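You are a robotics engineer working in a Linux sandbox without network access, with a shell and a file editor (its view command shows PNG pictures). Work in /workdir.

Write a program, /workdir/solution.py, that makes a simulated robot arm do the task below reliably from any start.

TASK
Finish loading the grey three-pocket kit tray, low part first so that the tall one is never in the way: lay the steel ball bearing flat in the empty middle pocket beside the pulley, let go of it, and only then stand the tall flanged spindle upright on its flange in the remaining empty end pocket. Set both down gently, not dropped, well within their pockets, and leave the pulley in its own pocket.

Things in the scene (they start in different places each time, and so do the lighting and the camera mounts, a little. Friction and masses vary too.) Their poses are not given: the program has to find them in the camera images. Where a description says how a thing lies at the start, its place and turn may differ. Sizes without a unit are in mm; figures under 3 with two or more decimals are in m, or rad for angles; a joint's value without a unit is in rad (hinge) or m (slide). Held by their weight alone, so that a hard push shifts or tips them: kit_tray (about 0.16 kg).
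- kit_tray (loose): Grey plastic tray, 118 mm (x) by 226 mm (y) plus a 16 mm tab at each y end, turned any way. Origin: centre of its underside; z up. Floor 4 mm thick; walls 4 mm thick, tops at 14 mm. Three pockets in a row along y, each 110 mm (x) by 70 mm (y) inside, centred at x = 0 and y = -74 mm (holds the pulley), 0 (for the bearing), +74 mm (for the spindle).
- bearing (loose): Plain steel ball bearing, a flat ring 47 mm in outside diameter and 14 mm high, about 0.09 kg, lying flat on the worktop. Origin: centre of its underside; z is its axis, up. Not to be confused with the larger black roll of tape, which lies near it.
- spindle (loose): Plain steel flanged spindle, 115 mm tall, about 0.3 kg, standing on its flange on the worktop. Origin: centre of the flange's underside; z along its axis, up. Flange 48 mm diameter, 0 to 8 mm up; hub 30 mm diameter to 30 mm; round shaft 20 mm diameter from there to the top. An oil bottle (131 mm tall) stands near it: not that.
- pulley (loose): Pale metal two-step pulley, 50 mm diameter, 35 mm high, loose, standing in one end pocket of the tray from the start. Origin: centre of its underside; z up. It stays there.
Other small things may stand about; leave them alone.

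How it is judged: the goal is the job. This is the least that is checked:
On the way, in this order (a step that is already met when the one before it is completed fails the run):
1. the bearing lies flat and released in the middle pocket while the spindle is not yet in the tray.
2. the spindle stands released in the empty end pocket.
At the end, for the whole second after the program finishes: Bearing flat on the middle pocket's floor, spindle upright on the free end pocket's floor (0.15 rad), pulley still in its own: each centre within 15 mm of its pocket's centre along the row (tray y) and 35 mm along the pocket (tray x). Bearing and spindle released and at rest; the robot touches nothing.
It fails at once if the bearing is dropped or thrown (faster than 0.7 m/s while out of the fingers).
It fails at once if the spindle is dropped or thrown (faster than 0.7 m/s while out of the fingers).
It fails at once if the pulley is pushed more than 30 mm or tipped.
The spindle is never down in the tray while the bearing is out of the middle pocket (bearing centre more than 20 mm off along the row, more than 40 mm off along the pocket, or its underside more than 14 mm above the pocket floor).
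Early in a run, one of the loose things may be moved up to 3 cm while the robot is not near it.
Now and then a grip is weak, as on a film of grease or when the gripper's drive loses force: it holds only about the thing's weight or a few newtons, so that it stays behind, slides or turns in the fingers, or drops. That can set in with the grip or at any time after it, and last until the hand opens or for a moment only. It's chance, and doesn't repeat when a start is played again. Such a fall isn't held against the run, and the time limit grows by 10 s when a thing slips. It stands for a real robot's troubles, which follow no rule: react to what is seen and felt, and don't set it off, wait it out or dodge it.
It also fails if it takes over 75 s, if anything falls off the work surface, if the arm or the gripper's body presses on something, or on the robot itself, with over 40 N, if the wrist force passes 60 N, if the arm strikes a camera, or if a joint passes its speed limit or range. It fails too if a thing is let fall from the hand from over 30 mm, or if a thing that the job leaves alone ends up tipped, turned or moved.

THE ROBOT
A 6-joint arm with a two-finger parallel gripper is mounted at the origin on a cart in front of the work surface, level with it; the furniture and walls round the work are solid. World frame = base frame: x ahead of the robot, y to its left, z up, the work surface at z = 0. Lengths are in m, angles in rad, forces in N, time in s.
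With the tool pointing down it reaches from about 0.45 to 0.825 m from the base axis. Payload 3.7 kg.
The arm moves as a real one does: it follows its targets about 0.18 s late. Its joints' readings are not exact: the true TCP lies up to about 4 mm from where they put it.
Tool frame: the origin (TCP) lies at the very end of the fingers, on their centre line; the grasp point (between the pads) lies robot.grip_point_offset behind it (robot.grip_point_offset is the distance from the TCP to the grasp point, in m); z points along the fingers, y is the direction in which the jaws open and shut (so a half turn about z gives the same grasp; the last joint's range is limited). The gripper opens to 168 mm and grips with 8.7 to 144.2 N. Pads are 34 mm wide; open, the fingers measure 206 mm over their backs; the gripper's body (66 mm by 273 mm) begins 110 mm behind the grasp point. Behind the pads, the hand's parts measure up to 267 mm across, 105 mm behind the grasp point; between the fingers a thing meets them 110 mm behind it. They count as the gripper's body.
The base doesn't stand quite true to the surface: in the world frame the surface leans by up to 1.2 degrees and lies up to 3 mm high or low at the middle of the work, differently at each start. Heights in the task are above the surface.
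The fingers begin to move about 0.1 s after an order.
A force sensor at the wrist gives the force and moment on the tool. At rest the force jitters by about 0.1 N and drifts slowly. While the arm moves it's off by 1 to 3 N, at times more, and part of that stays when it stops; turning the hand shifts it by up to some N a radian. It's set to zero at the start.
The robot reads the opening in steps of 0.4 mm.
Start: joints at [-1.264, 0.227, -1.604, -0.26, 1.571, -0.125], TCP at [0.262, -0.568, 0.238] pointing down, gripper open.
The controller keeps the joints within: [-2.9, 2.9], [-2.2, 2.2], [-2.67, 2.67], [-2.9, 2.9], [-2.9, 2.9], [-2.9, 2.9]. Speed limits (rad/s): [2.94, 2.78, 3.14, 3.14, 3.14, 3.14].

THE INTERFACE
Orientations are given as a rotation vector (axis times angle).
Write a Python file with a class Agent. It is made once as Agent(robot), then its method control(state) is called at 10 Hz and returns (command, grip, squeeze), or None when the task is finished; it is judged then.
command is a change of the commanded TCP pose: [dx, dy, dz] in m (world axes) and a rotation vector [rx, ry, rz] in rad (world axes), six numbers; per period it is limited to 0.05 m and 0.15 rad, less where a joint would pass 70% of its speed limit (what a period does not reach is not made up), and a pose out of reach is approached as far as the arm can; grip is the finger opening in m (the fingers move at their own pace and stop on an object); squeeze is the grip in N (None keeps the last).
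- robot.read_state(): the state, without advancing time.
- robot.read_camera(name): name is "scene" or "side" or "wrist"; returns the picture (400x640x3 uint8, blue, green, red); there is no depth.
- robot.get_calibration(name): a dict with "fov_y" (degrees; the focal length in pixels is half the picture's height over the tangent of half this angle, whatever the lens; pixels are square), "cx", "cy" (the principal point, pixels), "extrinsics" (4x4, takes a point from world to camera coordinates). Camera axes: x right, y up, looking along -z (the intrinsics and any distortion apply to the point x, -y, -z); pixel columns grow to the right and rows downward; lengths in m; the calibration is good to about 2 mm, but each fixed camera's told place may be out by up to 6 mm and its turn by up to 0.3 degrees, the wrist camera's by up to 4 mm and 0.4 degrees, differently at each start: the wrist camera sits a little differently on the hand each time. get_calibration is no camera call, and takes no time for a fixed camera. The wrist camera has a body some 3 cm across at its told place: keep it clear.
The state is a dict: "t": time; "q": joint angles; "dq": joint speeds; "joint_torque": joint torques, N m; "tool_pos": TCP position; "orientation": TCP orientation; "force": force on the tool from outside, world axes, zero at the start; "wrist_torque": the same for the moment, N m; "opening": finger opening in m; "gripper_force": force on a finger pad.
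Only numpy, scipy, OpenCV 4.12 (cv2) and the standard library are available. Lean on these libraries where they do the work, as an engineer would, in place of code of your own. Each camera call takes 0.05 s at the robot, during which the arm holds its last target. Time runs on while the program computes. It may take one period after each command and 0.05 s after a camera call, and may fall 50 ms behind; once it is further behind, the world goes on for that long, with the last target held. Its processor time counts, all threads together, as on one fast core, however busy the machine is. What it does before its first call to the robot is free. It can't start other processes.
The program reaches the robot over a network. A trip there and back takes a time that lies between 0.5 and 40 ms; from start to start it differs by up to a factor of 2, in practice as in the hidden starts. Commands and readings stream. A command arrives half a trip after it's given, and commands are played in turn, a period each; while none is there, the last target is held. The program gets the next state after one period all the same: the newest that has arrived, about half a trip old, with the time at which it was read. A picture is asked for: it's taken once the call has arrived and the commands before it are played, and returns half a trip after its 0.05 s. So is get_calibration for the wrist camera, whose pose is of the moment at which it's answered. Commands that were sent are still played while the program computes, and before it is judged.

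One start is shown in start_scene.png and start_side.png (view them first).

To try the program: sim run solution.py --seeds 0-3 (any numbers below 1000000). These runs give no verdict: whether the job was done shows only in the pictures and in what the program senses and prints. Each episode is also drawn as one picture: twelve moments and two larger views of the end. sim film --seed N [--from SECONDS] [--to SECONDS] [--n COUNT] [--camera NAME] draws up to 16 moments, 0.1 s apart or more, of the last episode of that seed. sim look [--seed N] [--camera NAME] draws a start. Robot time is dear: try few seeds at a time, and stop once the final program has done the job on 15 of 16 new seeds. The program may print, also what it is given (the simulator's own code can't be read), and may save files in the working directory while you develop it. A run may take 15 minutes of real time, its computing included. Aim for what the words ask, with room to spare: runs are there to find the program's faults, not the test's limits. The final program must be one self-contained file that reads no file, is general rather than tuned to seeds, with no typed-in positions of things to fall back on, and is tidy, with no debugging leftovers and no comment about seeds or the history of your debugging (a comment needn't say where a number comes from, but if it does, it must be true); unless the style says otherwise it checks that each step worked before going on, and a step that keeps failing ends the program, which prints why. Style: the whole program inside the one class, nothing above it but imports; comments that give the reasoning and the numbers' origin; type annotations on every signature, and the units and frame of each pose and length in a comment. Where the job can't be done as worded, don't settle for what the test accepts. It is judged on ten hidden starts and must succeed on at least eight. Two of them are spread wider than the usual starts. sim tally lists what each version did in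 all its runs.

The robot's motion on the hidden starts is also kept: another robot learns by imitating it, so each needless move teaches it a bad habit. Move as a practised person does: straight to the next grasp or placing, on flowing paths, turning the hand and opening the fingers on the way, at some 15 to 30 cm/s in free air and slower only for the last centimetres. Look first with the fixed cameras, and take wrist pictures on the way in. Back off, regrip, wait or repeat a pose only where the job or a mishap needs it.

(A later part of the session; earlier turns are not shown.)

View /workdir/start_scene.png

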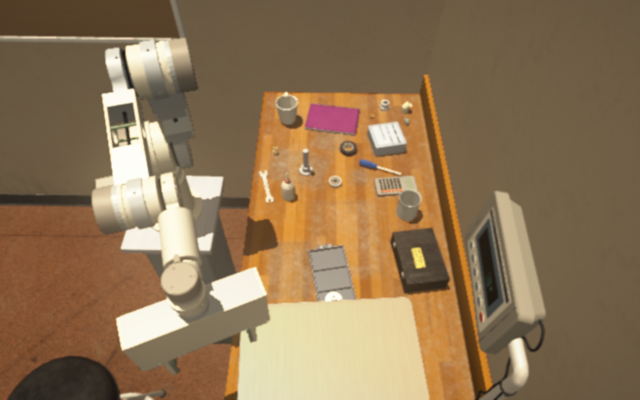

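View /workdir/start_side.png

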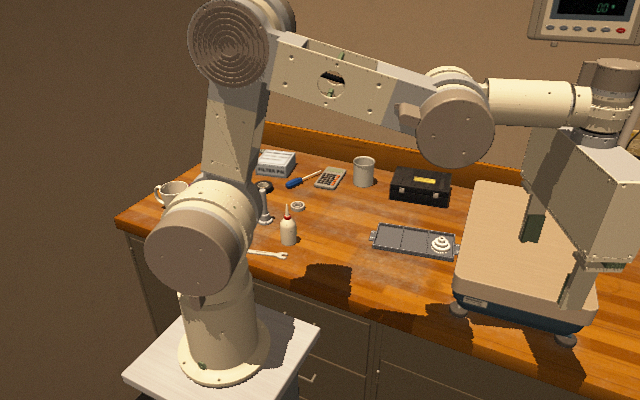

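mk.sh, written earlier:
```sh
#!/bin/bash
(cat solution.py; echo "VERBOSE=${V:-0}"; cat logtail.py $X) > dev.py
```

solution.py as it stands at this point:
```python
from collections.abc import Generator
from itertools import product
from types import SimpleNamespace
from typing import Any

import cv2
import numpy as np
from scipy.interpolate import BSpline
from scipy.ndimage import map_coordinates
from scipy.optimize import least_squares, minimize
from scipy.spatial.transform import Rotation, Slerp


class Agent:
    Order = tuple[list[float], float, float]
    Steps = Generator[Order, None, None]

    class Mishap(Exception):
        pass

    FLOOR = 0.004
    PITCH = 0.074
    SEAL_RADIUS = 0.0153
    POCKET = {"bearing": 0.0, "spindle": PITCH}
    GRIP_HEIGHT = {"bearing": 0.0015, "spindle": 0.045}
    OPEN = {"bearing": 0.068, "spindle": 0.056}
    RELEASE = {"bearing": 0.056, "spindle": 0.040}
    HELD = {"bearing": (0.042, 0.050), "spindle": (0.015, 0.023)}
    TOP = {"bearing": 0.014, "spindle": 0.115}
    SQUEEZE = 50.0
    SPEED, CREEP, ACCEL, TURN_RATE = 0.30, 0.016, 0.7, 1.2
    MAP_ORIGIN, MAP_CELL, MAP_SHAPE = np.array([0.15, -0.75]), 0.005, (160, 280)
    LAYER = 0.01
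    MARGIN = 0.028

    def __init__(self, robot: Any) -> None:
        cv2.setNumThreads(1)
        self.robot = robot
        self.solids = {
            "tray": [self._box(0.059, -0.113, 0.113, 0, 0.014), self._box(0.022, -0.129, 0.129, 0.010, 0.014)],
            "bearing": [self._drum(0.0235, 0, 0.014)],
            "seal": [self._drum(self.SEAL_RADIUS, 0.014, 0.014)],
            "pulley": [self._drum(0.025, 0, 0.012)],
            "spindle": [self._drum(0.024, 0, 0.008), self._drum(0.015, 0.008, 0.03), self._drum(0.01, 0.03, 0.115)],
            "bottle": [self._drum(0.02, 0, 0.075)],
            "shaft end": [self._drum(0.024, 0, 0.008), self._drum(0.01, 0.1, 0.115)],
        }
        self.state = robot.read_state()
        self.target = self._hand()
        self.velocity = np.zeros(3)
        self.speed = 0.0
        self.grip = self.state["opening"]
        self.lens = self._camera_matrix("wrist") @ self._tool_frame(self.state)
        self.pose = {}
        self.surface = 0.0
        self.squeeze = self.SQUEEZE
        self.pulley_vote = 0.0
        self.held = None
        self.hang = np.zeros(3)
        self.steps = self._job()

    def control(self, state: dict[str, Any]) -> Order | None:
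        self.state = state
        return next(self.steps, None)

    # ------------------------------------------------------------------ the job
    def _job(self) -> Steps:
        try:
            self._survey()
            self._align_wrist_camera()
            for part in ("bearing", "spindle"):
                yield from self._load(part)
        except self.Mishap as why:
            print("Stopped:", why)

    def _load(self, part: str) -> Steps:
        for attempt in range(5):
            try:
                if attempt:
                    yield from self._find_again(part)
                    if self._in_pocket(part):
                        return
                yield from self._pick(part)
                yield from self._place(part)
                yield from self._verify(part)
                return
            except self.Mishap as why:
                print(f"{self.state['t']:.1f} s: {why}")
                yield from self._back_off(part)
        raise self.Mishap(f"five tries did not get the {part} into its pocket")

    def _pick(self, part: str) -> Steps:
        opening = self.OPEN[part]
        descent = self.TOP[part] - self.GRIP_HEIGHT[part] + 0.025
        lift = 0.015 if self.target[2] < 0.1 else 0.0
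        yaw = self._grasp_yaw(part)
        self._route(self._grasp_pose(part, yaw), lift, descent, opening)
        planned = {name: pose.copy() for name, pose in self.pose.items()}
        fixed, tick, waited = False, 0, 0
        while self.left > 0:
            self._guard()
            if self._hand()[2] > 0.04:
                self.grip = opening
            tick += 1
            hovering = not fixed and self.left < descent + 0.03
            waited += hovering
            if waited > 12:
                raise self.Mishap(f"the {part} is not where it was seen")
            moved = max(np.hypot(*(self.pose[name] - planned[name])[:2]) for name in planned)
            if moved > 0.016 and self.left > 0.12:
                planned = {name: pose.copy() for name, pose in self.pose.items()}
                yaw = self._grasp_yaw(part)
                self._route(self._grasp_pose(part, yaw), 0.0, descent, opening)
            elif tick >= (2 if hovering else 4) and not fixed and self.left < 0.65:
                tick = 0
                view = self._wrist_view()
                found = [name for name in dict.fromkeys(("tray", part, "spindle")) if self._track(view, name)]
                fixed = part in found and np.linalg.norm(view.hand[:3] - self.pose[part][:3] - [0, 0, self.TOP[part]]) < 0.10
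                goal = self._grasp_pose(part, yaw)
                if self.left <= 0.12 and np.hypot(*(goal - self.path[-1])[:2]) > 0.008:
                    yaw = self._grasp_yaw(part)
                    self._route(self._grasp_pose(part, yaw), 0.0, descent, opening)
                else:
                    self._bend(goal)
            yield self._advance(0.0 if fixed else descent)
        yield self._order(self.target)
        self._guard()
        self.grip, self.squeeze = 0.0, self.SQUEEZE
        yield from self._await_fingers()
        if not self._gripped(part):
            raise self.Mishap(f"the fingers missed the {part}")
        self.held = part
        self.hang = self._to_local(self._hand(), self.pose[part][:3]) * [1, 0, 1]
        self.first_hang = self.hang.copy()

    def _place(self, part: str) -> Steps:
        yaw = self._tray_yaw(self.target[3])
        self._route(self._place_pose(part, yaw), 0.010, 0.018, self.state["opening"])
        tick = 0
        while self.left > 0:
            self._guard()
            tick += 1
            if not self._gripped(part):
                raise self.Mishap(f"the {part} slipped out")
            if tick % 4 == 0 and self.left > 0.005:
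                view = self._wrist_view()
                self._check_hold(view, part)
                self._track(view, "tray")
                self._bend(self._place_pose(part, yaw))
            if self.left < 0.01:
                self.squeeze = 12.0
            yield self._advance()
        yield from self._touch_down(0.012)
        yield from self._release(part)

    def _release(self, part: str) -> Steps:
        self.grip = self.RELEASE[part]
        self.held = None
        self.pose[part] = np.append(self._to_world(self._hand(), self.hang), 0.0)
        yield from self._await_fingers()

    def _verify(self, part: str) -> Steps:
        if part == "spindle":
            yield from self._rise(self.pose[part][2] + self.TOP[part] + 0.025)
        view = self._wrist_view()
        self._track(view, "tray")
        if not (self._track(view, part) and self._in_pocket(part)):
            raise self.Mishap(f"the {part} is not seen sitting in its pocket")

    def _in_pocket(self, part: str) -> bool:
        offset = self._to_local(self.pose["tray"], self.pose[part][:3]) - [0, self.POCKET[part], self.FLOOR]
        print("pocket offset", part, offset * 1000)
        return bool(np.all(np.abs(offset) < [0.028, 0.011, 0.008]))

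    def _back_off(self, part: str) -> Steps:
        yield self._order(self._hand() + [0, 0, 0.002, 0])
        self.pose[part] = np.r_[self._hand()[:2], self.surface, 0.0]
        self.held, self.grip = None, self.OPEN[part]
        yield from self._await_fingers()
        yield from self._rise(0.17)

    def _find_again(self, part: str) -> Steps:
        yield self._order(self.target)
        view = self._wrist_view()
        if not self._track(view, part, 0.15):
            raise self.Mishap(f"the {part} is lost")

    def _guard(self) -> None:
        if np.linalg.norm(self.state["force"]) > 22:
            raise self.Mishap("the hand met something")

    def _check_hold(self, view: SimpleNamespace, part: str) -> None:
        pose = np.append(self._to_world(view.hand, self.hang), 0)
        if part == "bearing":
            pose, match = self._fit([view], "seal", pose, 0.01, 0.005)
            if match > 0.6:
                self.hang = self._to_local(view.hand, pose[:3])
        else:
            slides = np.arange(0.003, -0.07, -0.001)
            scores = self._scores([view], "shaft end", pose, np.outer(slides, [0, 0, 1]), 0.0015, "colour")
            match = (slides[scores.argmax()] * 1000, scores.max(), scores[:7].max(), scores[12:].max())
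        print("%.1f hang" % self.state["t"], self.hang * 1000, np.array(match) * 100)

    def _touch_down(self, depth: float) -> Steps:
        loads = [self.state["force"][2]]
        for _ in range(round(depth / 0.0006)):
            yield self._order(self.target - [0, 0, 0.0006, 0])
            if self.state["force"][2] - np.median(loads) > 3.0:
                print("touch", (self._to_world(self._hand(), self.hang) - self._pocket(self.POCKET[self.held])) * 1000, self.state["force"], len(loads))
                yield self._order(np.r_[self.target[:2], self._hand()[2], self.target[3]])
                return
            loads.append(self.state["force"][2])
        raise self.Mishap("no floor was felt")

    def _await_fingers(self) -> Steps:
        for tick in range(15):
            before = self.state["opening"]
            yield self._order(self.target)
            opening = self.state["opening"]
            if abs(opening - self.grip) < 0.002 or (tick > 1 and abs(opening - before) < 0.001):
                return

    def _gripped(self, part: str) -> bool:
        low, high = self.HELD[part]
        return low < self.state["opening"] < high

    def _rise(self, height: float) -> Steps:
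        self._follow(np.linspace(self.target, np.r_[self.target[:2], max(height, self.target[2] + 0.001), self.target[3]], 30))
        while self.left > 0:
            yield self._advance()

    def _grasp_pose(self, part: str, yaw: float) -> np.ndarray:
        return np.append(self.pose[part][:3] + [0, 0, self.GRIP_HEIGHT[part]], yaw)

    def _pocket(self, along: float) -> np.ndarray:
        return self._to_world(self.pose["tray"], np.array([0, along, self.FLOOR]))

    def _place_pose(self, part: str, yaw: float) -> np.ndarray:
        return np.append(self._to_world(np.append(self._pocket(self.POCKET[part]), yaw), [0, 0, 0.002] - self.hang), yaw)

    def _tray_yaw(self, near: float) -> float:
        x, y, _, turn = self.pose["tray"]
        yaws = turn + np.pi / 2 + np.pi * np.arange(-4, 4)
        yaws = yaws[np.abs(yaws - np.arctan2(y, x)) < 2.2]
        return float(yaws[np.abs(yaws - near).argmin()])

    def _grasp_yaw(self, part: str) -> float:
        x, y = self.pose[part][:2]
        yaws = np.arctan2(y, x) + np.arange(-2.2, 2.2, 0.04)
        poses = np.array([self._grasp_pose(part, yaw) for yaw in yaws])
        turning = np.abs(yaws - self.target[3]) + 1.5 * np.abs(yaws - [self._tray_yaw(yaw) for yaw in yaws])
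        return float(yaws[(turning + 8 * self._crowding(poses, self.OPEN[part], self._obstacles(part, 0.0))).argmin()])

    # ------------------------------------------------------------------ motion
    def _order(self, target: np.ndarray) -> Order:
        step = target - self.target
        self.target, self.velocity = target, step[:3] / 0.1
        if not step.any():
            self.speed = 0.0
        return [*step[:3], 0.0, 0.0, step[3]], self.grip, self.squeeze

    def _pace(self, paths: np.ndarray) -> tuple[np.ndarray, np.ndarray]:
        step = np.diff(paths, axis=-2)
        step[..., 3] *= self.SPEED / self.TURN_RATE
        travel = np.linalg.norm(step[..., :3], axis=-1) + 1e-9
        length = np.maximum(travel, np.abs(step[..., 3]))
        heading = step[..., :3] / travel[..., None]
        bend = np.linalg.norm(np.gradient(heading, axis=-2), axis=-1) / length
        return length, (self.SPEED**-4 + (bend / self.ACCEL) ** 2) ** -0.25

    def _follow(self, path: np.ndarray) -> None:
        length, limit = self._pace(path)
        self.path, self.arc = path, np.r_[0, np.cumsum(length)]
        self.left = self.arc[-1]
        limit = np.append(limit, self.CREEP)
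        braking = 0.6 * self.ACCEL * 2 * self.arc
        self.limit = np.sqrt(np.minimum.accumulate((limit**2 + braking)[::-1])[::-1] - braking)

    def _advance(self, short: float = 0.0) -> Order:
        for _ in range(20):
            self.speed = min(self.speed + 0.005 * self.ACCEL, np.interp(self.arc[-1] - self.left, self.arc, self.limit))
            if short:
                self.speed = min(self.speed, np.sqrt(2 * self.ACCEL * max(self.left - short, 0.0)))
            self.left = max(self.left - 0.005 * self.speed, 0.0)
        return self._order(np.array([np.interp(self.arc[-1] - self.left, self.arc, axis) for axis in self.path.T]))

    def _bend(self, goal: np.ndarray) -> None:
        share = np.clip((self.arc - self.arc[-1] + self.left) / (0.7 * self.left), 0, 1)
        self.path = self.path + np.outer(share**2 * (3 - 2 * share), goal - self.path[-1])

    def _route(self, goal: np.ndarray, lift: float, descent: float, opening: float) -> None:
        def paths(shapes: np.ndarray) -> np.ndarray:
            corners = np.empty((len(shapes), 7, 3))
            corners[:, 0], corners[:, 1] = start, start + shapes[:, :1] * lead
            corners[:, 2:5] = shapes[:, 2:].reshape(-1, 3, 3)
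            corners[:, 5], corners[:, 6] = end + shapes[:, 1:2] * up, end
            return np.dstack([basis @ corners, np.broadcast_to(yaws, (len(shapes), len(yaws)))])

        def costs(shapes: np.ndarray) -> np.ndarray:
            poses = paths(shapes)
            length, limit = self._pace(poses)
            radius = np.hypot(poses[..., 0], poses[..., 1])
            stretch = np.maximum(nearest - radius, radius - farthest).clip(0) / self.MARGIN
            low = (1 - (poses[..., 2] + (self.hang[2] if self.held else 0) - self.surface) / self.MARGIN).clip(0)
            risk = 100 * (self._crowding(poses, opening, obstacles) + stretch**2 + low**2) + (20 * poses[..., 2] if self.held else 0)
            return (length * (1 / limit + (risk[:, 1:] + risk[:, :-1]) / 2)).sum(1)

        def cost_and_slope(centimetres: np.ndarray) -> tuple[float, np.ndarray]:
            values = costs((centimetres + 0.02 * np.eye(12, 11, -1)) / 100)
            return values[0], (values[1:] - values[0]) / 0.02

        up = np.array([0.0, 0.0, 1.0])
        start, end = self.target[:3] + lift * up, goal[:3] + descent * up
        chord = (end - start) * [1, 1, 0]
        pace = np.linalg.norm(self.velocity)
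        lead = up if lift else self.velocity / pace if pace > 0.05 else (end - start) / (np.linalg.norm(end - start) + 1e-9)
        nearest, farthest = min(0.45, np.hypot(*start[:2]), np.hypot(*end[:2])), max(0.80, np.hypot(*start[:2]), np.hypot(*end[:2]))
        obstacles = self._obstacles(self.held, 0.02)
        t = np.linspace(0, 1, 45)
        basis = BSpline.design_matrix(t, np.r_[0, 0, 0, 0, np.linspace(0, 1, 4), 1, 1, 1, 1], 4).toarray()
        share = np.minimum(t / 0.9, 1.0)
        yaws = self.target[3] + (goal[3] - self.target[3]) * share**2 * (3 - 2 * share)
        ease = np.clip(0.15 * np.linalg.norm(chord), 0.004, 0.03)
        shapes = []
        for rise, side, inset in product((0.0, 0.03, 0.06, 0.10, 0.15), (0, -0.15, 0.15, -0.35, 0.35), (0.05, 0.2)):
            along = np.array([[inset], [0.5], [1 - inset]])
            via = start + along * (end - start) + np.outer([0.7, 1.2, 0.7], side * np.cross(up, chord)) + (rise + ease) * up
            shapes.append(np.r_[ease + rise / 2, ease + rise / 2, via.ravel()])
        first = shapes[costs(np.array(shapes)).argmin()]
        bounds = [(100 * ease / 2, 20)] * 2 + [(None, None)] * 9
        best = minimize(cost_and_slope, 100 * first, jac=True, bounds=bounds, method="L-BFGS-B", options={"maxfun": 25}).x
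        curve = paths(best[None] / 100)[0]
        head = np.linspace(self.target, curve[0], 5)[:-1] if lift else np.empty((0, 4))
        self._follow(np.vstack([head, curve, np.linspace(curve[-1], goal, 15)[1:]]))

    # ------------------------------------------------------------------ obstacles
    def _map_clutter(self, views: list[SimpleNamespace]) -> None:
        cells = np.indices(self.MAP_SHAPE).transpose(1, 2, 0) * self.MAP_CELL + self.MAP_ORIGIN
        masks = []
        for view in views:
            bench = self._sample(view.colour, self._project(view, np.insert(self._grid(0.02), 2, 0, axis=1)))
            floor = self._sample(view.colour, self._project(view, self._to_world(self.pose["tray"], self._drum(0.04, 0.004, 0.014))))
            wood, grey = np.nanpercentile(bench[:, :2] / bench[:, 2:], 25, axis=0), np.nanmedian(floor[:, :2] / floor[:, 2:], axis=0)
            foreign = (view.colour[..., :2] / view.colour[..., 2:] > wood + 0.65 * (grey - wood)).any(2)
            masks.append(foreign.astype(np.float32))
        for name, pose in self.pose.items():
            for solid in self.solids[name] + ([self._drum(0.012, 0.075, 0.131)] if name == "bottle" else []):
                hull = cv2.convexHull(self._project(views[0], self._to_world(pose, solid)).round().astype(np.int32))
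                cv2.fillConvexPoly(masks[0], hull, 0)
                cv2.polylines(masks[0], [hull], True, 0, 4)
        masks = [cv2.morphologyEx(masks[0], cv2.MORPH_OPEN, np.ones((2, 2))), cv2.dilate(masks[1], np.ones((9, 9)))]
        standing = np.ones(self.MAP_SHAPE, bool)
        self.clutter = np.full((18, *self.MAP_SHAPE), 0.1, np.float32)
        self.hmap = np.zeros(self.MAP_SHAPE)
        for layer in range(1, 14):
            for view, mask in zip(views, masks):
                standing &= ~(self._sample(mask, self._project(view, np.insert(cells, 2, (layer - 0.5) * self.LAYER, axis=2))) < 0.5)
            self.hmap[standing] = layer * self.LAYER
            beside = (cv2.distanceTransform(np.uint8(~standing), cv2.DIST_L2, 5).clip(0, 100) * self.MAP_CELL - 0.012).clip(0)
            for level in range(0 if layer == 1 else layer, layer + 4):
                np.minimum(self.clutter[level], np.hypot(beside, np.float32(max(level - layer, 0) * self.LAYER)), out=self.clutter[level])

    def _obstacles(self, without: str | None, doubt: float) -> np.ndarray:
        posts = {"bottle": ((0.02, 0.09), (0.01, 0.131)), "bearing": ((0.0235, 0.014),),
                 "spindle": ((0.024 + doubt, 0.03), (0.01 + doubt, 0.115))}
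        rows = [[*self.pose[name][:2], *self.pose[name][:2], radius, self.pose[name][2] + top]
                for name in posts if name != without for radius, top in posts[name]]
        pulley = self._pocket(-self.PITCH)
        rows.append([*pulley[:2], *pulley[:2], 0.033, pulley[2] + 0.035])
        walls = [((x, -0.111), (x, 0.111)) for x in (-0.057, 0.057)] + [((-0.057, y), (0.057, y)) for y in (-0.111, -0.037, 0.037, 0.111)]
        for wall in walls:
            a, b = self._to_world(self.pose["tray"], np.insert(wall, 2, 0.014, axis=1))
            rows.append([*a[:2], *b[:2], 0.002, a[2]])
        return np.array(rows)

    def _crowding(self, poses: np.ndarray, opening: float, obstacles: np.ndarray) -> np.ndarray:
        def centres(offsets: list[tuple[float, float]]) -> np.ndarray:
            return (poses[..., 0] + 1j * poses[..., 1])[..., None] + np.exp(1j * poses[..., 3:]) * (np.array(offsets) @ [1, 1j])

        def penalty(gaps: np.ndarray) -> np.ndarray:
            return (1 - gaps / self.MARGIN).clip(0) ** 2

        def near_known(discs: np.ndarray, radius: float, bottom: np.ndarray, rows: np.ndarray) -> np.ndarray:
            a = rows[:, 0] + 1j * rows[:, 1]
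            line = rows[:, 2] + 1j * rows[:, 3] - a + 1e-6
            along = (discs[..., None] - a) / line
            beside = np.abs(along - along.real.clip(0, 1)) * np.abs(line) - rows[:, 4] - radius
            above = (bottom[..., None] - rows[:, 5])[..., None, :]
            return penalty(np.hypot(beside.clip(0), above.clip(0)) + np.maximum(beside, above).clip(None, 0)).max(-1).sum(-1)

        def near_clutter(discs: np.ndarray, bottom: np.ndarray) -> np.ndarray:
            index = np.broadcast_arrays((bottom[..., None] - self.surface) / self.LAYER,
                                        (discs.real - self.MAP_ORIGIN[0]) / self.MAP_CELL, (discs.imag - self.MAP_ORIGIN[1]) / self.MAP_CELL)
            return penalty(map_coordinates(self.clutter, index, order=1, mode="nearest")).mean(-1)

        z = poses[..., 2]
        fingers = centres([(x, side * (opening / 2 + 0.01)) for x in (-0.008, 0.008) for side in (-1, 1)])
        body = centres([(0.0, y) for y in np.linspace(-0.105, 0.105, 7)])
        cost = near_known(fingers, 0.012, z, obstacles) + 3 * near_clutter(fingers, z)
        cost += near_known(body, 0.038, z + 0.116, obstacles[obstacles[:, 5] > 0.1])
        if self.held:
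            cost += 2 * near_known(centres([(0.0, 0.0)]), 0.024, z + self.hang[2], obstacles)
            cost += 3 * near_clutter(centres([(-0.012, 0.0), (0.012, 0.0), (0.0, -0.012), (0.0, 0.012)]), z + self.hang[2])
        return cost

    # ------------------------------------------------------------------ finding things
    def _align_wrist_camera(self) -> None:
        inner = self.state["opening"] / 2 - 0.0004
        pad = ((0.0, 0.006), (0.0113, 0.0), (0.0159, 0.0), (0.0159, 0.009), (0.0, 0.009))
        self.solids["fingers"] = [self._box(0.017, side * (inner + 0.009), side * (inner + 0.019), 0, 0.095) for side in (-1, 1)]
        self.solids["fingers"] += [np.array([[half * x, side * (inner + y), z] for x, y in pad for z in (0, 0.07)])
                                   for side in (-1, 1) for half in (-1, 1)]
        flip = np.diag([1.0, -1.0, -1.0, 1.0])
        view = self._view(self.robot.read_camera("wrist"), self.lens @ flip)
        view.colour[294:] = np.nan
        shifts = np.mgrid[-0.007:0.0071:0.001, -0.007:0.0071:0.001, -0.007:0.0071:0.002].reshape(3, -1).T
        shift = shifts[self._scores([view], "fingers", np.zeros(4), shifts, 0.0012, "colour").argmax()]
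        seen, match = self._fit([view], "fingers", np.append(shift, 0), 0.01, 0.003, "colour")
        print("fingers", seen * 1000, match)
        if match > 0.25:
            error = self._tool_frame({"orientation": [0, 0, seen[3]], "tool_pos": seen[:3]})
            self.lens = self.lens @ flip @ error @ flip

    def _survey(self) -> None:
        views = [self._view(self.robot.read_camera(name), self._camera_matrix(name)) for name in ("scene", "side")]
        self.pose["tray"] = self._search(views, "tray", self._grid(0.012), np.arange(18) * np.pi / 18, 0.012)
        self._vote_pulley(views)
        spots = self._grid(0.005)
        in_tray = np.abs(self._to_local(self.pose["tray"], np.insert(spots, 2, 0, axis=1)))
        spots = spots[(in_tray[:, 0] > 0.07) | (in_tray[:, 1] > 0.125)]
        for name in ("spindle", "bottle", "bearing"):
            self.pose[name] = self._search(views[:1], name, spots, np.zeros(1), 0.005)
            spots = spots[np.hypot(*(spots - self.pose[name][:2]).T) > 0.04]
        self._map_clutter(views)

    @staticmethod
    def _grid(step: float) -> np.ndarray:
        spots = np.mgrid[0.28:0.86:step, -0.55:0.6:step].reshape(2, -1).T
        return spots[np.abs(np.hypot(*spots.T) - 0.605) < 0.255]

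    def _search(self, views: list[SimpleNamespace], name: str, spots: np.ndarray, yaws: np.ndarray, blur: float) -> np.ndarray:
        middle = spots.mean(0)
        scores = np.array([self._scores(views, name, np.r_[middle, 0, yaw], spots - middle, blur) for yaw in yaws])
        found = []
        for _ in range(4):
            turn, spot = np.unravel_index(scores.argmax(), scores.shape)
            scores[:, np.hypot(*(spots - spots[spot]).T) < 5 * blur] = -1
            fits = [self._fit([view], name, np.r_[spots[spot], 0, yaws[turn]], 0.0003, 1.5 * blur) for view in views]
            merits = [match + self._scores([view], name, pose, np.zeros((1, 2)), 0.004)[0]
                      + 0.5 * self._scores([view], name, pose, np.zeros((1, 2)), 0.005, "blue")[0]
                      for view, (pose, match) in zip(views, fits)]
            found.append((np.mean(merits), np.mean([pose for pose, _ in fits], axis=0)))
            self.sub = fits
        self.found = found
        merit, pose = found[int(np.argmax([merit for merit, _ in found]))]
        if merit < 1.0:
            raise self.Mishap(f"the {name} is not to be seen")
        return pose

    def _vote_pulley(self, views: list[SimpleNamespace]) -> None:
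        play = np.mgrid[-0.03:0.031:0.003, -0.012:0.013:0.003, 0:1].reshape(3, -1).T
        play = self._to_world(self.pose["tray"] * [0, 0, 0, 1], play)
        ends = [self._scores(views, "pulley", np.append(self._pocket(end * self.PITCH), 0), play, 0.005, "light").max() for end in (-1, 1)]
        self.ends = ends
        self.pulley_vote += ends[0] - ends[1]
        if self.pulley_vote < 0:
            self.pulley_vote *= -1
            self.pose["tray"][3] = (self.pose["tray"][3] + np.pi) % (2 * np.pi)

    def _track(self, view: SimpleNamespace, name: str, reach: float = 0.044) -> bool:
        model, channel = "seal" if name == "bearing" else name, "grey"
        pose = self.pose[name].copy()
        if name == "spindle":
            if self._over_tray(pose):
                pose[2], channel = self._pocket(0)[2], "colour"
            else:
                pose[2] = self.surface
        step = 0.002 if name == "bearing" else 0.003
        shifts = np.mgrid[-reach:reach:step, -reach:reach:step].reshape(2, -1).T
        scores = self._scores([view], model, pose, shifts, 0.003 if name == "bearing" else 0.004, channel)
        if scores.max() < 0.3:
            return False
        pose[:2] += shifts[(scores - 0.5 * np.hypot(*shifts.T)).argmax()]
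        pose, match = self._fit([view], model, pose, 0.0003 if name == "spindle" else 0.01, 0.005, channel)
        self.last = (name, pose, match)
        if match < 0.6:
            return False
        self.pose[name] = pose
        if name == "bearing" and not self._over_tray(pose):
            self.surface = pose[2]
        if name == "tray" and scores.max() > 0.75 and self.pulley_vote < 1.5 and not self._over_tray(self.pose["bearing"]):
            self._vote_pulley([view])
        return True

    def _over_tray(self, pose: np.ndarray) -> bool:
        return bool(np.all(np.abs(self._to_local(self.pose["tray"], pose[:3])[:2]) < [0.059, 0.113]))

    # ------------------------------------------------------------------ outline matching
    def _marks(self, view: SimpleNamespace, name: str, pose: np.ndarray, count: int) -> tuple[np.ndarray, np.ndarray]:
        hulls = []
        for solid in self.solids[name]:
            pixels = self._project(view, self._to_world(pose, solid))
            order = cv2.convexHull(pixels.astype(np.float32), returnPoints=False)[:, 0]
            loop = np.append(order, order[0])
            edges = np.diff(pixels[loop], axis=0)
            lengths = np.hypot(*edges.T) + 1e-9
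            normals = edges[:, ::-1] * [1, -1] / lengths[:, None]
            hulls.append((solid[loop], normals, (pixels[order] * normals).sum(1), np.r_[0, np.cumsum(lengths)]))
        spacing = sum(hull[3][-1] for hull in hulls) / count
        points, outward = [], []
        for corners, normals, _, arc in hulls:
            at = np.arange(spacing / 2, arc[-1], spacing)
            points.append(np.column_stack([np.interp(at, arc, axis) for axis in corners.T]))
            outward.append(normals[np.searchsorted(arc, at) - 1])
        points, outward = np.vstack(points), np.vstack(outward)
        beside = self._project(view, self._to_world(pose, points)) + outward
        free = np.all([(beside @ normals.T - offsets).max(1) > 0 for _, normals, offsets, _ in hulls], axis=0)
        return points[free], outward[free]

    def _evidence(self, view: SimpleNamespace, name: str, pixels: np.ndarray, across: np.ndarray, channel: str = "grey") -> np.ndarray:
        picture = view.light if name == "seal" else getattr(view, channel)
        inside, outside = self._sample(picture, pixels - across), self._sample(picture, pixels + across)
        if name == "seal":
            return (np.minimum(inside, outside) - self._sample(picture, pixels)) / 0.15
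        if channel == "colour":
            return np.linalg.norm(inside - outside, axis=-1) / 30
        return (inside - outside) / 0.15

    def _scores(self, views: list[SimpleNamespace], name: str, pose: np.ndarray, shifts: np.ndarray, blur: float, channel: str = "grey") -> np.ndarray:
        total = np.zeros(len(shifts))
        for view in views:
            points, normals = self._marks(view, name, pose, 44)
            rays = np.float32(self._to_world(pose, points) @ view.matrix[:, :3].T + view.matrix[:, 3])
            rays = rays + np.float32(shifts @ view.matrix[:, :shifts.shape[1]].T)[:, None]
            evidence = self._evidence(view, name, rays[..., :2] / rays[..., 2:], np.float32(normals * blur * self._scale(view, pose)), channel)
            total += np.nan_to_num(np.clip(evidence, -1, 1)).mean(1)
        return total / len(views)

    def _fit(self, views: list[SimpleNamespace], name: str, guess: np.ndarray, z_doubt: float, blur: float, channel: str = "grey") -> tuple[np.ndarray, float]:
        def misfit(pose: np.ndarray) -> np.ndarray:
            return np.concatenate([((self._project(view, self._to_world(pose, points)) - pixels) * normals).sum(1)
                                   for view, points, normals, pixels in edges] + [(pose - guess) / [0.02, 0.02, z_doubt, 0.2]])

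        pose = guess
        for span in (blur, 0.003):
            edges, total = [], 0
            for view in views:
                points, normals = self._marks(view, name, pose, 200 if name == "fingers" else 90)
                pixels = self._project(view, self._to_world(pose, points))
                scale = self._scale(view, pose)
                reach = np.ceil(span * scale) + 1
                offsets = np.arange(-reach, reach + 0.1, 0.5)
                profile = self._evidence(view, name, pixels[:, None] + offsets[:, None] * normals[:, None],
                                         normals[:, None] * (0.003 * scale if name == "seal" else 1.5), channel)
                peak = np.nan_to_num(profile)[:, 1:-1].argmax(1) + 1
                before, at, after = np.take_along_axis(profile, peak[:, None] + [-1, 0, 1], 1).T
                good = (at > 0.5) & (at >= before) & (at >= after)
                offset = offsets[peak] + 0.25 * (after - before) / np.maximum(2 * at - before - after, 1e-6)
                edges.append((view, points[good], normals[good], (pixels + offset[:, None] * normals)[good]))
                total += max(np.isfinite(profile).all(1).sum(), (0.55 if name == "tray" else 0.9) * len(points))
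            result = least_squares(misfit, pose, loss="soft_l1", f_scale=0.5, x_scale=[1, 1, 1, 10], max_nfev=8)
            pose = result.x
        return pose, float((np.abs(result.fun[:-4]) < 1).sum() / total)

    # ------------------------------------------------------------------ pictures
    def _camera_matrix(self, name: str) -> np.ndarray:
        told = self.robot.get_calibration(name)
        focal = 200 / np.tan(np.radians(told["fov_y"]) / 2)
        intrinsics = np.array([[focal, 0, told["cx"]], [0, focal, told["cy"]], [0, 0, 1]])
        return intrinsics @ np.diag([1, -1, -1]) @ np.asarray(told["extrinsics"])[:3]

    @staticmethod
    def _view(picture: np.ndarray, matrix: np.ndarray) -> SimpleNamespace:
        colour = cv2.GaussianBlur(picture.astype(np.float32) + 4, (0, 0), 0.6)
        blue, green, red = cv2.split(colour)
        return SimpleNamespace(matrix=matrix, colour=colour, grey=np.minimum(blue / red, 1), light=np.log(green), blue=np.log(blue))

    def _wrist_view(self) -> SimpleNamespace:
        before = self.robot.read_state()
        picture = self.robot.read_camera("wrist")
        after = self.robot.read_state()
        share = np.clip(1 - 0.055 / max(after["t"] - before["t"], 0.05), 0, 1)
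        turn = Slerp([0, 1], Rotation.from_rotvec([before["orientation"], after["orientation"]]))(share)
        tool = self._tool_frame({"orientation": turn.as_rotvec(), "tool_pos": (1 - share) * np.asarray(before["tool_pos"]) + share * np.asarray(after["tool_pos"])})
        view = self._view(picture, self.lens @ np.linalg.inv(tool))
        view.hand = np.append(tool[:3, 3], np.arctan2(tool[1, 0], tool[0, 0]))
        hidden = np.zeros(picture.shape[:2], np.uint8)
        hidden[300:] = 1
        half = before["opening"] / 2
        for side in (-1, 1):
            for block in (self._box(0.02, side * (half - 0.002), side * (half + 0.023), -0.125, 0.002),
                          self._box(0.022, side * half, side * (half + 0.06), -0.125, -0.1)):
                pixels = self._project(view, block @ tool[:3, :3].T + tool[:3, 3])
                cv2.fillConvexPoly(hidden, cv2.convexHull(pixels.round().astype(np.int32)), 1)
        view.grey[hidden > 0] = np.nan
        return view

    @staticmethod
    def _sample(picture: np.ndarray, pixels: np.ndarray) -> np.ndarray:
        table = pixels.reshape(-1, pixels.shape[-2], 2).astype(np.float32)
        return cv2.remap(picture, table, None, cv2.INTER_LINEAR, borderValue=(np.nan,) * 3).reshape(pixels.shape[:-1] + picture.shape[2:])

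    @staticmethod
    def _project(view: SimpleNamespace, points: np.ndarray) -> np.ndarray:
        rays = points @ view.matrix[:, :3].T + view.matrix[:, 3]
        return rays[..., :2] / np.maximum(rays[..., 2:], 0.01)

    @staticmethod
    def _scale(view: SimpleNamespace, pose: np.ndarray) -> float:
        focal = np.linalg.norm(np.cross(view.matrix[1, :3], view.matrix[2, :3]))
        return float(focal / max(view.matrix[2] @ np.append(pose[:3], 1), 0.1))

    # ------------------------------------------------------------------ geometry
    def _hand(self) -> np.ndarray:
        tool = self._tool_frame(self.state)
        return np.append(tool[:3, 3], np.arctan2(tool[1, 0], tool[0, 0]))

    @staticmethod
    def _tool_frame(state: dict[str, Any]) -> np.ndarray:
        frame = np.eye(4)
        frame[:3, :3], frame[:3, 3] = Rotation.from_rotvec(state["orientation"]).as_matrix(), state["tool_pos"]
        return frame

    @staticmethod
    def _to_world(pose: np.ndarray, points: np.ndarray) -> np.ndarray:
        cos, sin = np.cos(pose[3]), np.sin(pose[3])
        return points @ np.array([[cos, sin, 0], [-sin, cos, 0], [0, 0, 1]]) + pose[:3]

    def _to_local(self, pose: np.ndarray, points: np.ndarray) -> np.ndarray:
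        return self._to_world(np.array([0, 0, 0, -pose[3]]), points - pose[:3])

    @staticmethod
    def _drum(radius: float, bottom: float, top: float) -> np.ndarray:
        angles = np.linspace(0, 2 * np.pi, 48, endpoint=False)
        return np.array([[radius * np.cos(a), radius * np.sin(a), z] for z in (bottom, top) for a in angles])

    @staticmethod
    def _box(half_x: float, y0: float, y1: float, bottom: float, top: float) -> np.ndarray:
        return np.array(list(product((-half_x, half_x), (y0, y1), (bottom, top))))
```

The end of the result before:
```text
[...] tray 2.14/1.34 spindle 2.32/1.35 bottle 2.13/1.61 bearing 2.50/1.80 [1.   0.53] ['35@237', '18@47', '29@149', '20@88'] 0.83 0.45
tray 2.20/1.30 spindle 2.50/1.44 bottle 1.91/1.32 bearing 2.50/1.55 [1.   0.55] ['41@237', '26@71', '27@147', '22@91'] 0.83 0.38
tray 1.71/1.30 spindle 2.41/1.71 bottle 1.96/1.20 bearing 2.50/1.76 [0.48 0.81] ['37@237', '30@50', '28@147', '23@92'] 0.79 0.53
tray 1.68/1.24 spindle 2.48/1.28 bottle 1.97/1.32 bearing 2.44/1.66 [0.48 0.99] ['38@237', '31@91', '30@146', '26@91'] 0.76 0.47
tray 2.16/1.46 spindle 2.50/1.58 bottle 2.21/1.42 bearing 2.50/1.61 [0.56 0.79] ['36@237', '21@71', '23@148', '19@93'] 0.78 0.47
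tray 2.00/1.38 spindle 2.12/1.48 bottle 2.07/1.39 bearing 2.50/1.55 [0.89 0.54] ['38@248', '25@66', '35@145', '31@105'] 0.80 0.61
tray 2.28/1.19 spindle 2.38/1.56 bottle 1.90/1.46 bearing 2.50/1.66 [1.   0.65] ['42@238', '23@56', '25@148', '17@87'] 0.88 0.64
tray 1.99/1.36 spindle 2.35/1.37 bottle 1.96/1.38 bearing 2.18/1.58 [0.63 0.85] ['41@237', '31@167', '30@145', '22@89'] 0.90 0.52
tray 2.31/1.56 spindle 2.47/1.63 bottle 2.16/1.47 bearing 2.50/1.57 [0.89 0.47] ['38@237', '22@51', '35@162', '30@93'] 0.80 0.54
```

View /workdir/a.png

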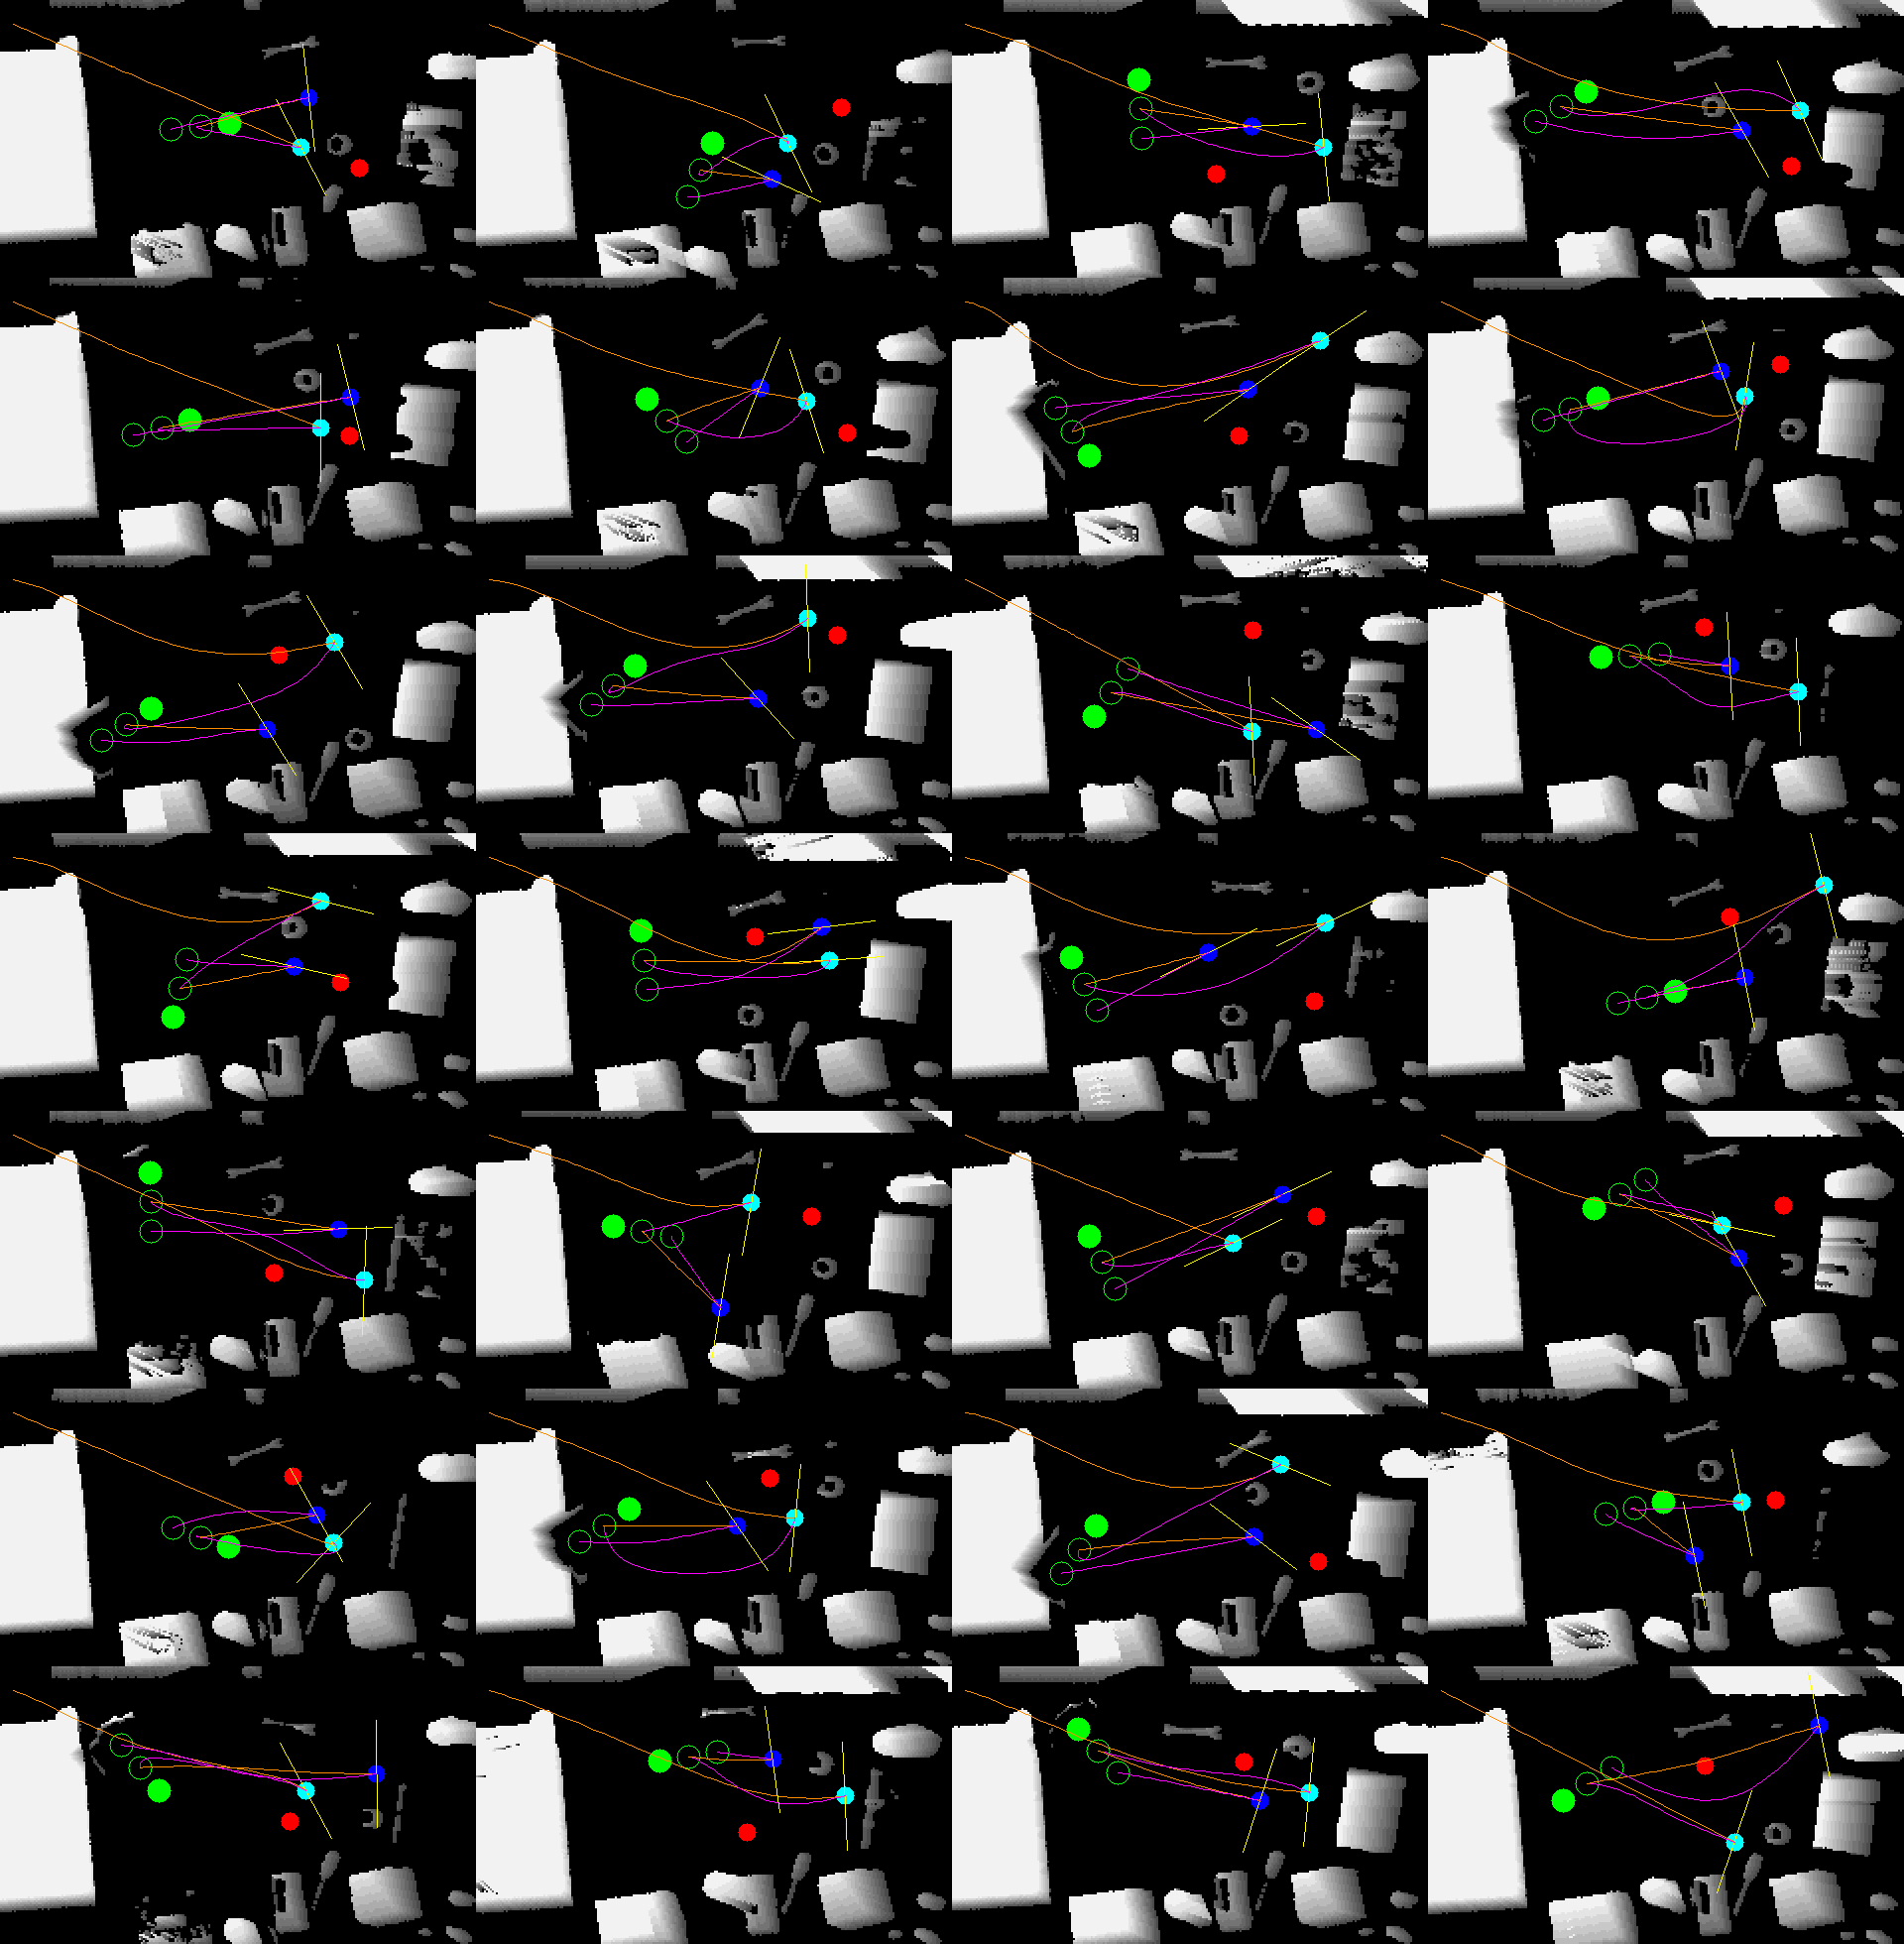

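```bash
cd /workdir; python3 - <<'E'
s=open('solution.py').read()
s=s.replace("self.pulley_vote += ends[0] - ends[1]","self.pulley_vote += np.logaddexp(0, 20 * (np.array(ends) - 0.7)) @ [1, -1]")
s=s.replace('scores.max() > 0.75 and self.pulley_vote < 1.5 and not self._over_tray(self.pose["bearing"])','self.pulley_vote < 8 and self.held != "spindle"')
open('solution.py','w').write(s)
E
./mk.sh; sim run dev.py --seeds 0-5
```

```text
seed 0: ran (17.49 s, 0.68 s of it while the program computed)
  peaks (forces smoothed over 0.04 s; joint_speed as a share of its limit): {'wrist_N': 23.79, 'joint_speed': 0.24}
  printed:
    LOG 1799224113596
    fingers [-2.2 -2.4  3.7  8. ] 0.5274971941638608
    6.1 hang [-0.2 -0.2 -3.5] 100.0
    6.6 hang [-0.1 -0.2 -3.2] 100.0
    7.0 hang [-0.4 -0.2 -3.7] 100.0
    7.5 hang [-0.2 -0.2 -3.3] 100.0
    touch [ 0.6 -0.4  3.9] [-4.4  1.  23. ] 1
    pocket offset bearing [-1.3 -0.7  5. ]
    12.6 hang [ -0.4  -0.  -45.8] [200.   66.   66.   48.2]
    13.1 hang [ -0.4  -0.  -45.8] [300.   67.6  67.6  56. ]
    13.5 hang [ -0.4  -0.  -45.8] [300.   62.8  62.8  61.7]
    14.0 hang [ -0.4  -0.  -45.8] [300.   67.8  67.8  56.3]
    touch [ 1.8 -0.6  7.5] [-4.8  1.7 23. ] 1
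    pocket offset spindle [-1.  -6.7 -0. ]
    END t=16.0
seed 1: ran (22.68 s, 0.72 s of it while the program computed)
  peaks (forces smoothed over 0.04 s; joint_speed as a share of its limit): {'wrist_N': 12.75, 'joint_speed': 0.3}
  printed:
    LOG 1799224113585
    fingers [-1.6  1.2  3.3  5.7] 0.5328798185941043
    6.5 hang [ 1.2 -0.4 -3. ] 100.0
    6.9 hang [ 1.1 -0.4 -3.3] 100.0
    7.4 hang [ 1.  -0.4 -3.4] 100.0
    7.8 hang [ 1.  -0.3 -3.4] 100.0
    8.3 hang [ 1.  -0.3 -3.3] 100.0
    8.7 hang [ 1.  -0.3 -3.7] 100.0
    touch [ 1.  -0.8  4.1] [-2.3  4.  12.3] 2
    pocket offset bearing [-1.5  0.9  3. ]
    13.5 hang [  0.6   0.  -46.2] [-200.    69.    69.    46.3]
    14.0 hang [  0.6   0.  -46.2] [-100.    70.8   70.8   52. ]
    14.4 hang [  0.6   0.  -46.2] [-100.    72.7   72.7   46.5]
    14.9 hang [  0.6   0.  -46.2] [300.   63.9  63.9  51.3]
    15.4 hang [  0.6   0.  -46.2] [300.   67.3  67.3  44.3]
    touch [0.7 0.  4.2] [-1.2  4.9  4.5] 1
    17.1 s: the spindle is not seen sitting in its pocket
    pocket offset spindle [ -4.5 -71.7  -0. ]
    20.4 s: the spindle is not where it was seen
    pocket offset spindle [-2.5  2.4 -0. ]
    END t=21.2
seed 2: ran (21.54 s, 0.59 s of it while the program computed)
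  peaks (forces smoothed over 0.04 s; joint_speed as a share of its limit): {'wrist_N': 23.8, 'joint_speed': 0.29}
  printed:
    LOG 1799224113644
    fingers [-3.1 -2.5  2.2 -0.7] 0.5555555555555556
    5.8 hang [ 0.1 -0.  -4.7] 100.0
    6.2 hang [ 0.1 -0.1 -4.6] 100.0
    6.7 hang [ 0.1 -0.1 -4.7] 100.0
    7.1 hang [ 0.2 -0.  -4.5] 100.0
    7.6 hang [ 0.9  0.2 -3.2] 100.0
    8.1 hang [ 0.6  0.1 -3.6] 100.0
    8.5 hang [ 0.8  0.1 -3.4] 98.88888888888889
    touch [ 0.4 -0.2  4.8] [-4.9  2.1 24. ] 1
    pocket offset bearing [0.1 1.7 7.4]
    13.6 hang [ -1.   -0.  -46.9] [300.   73.   73.   61.9]
    14.0 hang [ -1.   -0.  -46.9] [300.   72.1  72.1  62.2]
    14.5 hang [ -1.   -0.  -46.9] [300.   72.3  72.3  63.7]
    14.9 hang [ -1.   -0.  -46.9] [300.   71.8  71.8  58.8]
    15.4 hang [ -1.   -0.  -46.9] [300.   69.8  69.8  57.7]
    touch [ 0.9 -0.1  6.1] [-4.7  2.6 21.5] 1
    17.3 s: the spindle is not seen sitting in its pocket
    18.3 s: the spindle is lost
    18.8 s: the spindle is lost
    19.2 s: the spindle is lost
    19.7 s: the spindle is lost
    Stopped: five tries did not get the spindle into its pocket
    END t=20.1
seed 3: ran (17.49 s, 0.59 s of it while the program computed)
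  peaks (forces smoothed over 0.04 s; joint_speed as a share of its limit): {'wrist_N': 13.53, 'joint_speed': 0.33}
  printed:
    LOG 1799224113594
    fingers [ 0.1 -1.4  4.4  5.4] 0.49382716049382713
    5.4 hang [-0.1 -0.3 -5.7] 100.0
    5.8 hang [-0.2 -0.3 -6. ] 100.0
    6.3 hang [-0.2 -0.4 -5.9] 100.0
    6.8 hang [-0.3 -0.4 -6.2] 100.0
    touch [ 1.  -0.9  2.1] [-2.2 -0.6  7.1] 5
    pocket offset bearing [ 0.3 -0.2  3. ]
    12.1 hang [ -0.7  -0.  -46.9] [-200.    69.6   69.6   48.3]
    12.6 hang [ -0.7  -0.  -46.9] [-400.    66.7   66.6   48.5]
    13.0 hang [ -0.7  -0.  -46.9] [-400.    67.1   67.    47.6]
    13.5 hang [ -0.7  -0.  -46.9] [300.   63.   63.   41.2]
    touch [ 7.4 -1.4  3.7] [-3.3 -0.5  6.7] 6
    pocket offset spindle [ 4.8 -1.8 -0. ]
    END t=16.0
seed 4: ran (20.05 s, 0.59 s of it while the program computed)
  peaks (forces smoothed over 0.04 s; joint_speed as a share of its limit): {'wrist_N': 14.54, 'joint_speed': 0.32}
  printed:
    LOG 1799224164720
    fingers [ 0.6 -1.7 -0.2  7.7] 0.5723905723905723
    6.0 hang [ 1.  0. -3.] 100.0
    6.4 hang [ 1. -0. -3.] 100.0
    6.9 hang [ 1.  -0.1 -2.9] 100.0
    7.4 hang [ 1.1 -0.1 -2.5] 100.0
    7.8 hang [ 1.2 -0.  -2.4] 100.0
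    8.3 hang [ 1.2 -0.  -2.4] 100.0
    8.7 hang [ 1.  -0.1 -2.8] 100.0
    touch [ 0.6 -0.2  3.6] [-1.9  1.3  9.8] 2
    pocket offset bearing [-0.6  0.8  4.4]
    13.8 hang [ -0.3  -0.  -46.2] [100.   59.6  59.6  51. ]
    14.2 hang [ -0.3  -0.  -46.2] [-100.    61.6   61.6   45.4]
    14.7 hang [ -0.3  -0.  -46.2] [-100.    66.7   66.7   48.8]
    15.1 hang [ -0.3  -0.  -46.2] [200.   60.9  60.9  44.5]
    15.6 hang [ -0.3  -0.  -46.2] [300.   52.7  52.7  42.5]
    touch [0.9 0.4 4.1] [-2.3  1.   7. ] 1
    17.6 s: the spindle is not seen sitting in its pocket
    pocket offset spindle [-0.6 -2.2 -0. ]
    END t=18.5
seed 5: ran (22.93 s, 0.72 s of it while the program computed)
  peaks (forces smoothed over 0.04 s; joint_speed as a share of its limit): {'wrist_N': 25.0, 'joint_speed': 0.27}
  printed:
    LOG 1799224166925
    fingers [ 2.8 -2.8  0.9 -1.6] 0.5444444444444444
    5.6 hang [  1.3  -0.1 -10.5] 100.0
    5.7 s: the bearing slipped out
    pocket offset bearing [-411.3   49.3   17.9]
    9.9 hang [-0.5 -0.1 -6.7] 100.0
    10.4 hang [-0.6 -0.1 -6.7] 100.0
    10.9 hang [-0.6 -0.1 -6.8] 100.0
    11.3 hang [-0.6 -0.1 -6.8] 100.0
    11.8 hang [-0.7 -0.1 -7. ] 100.0
    touch [0.1 0.4 2.3] [-2.8  0.2  9.1] 2
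    pocket offset bearing [-0.2  1.2  2. ]
    16.6 hang [ -0.5   0.  -46.2] [-300.    68.5   68.5   59.9]
    17.1 hang [ -0.5   0.  -46.2] [-700.    68.9   68.5   66.8]
    17.6 hang [ -0.5   0.  -46.2] [-300.    65.4   65.4   64. ]
    18.0 hang [ -0.5   0.  -46.2] [ 0.  64.1 64.1 58.7]
    touch [ 1.6 -1.3  7.5] [-5.2  1.9 23.4] 1
    19.9 s: the spindle is not seen sitting in its pocket
    20.9 s: the spindle is lost
    pocket offset spindle [ 3.1 -2.  -0. ]
    END t=21.4
seed 0 drawn, picture: /workdir/pics/film_40_0.png
seed 1 drawn, picture: /workdir/pics/film_40_1.png
seed 2 drawn, picture: /workdir/pics/film_40_2.png
seed 3 drawn, picture: /workdir/pics/film_40_3.png
seed 4 drawn, picture: /workdir/pics/film_40_4.png
seed 5 drawn, picture: /workdir/pics/film_40_5.png
6 run
```

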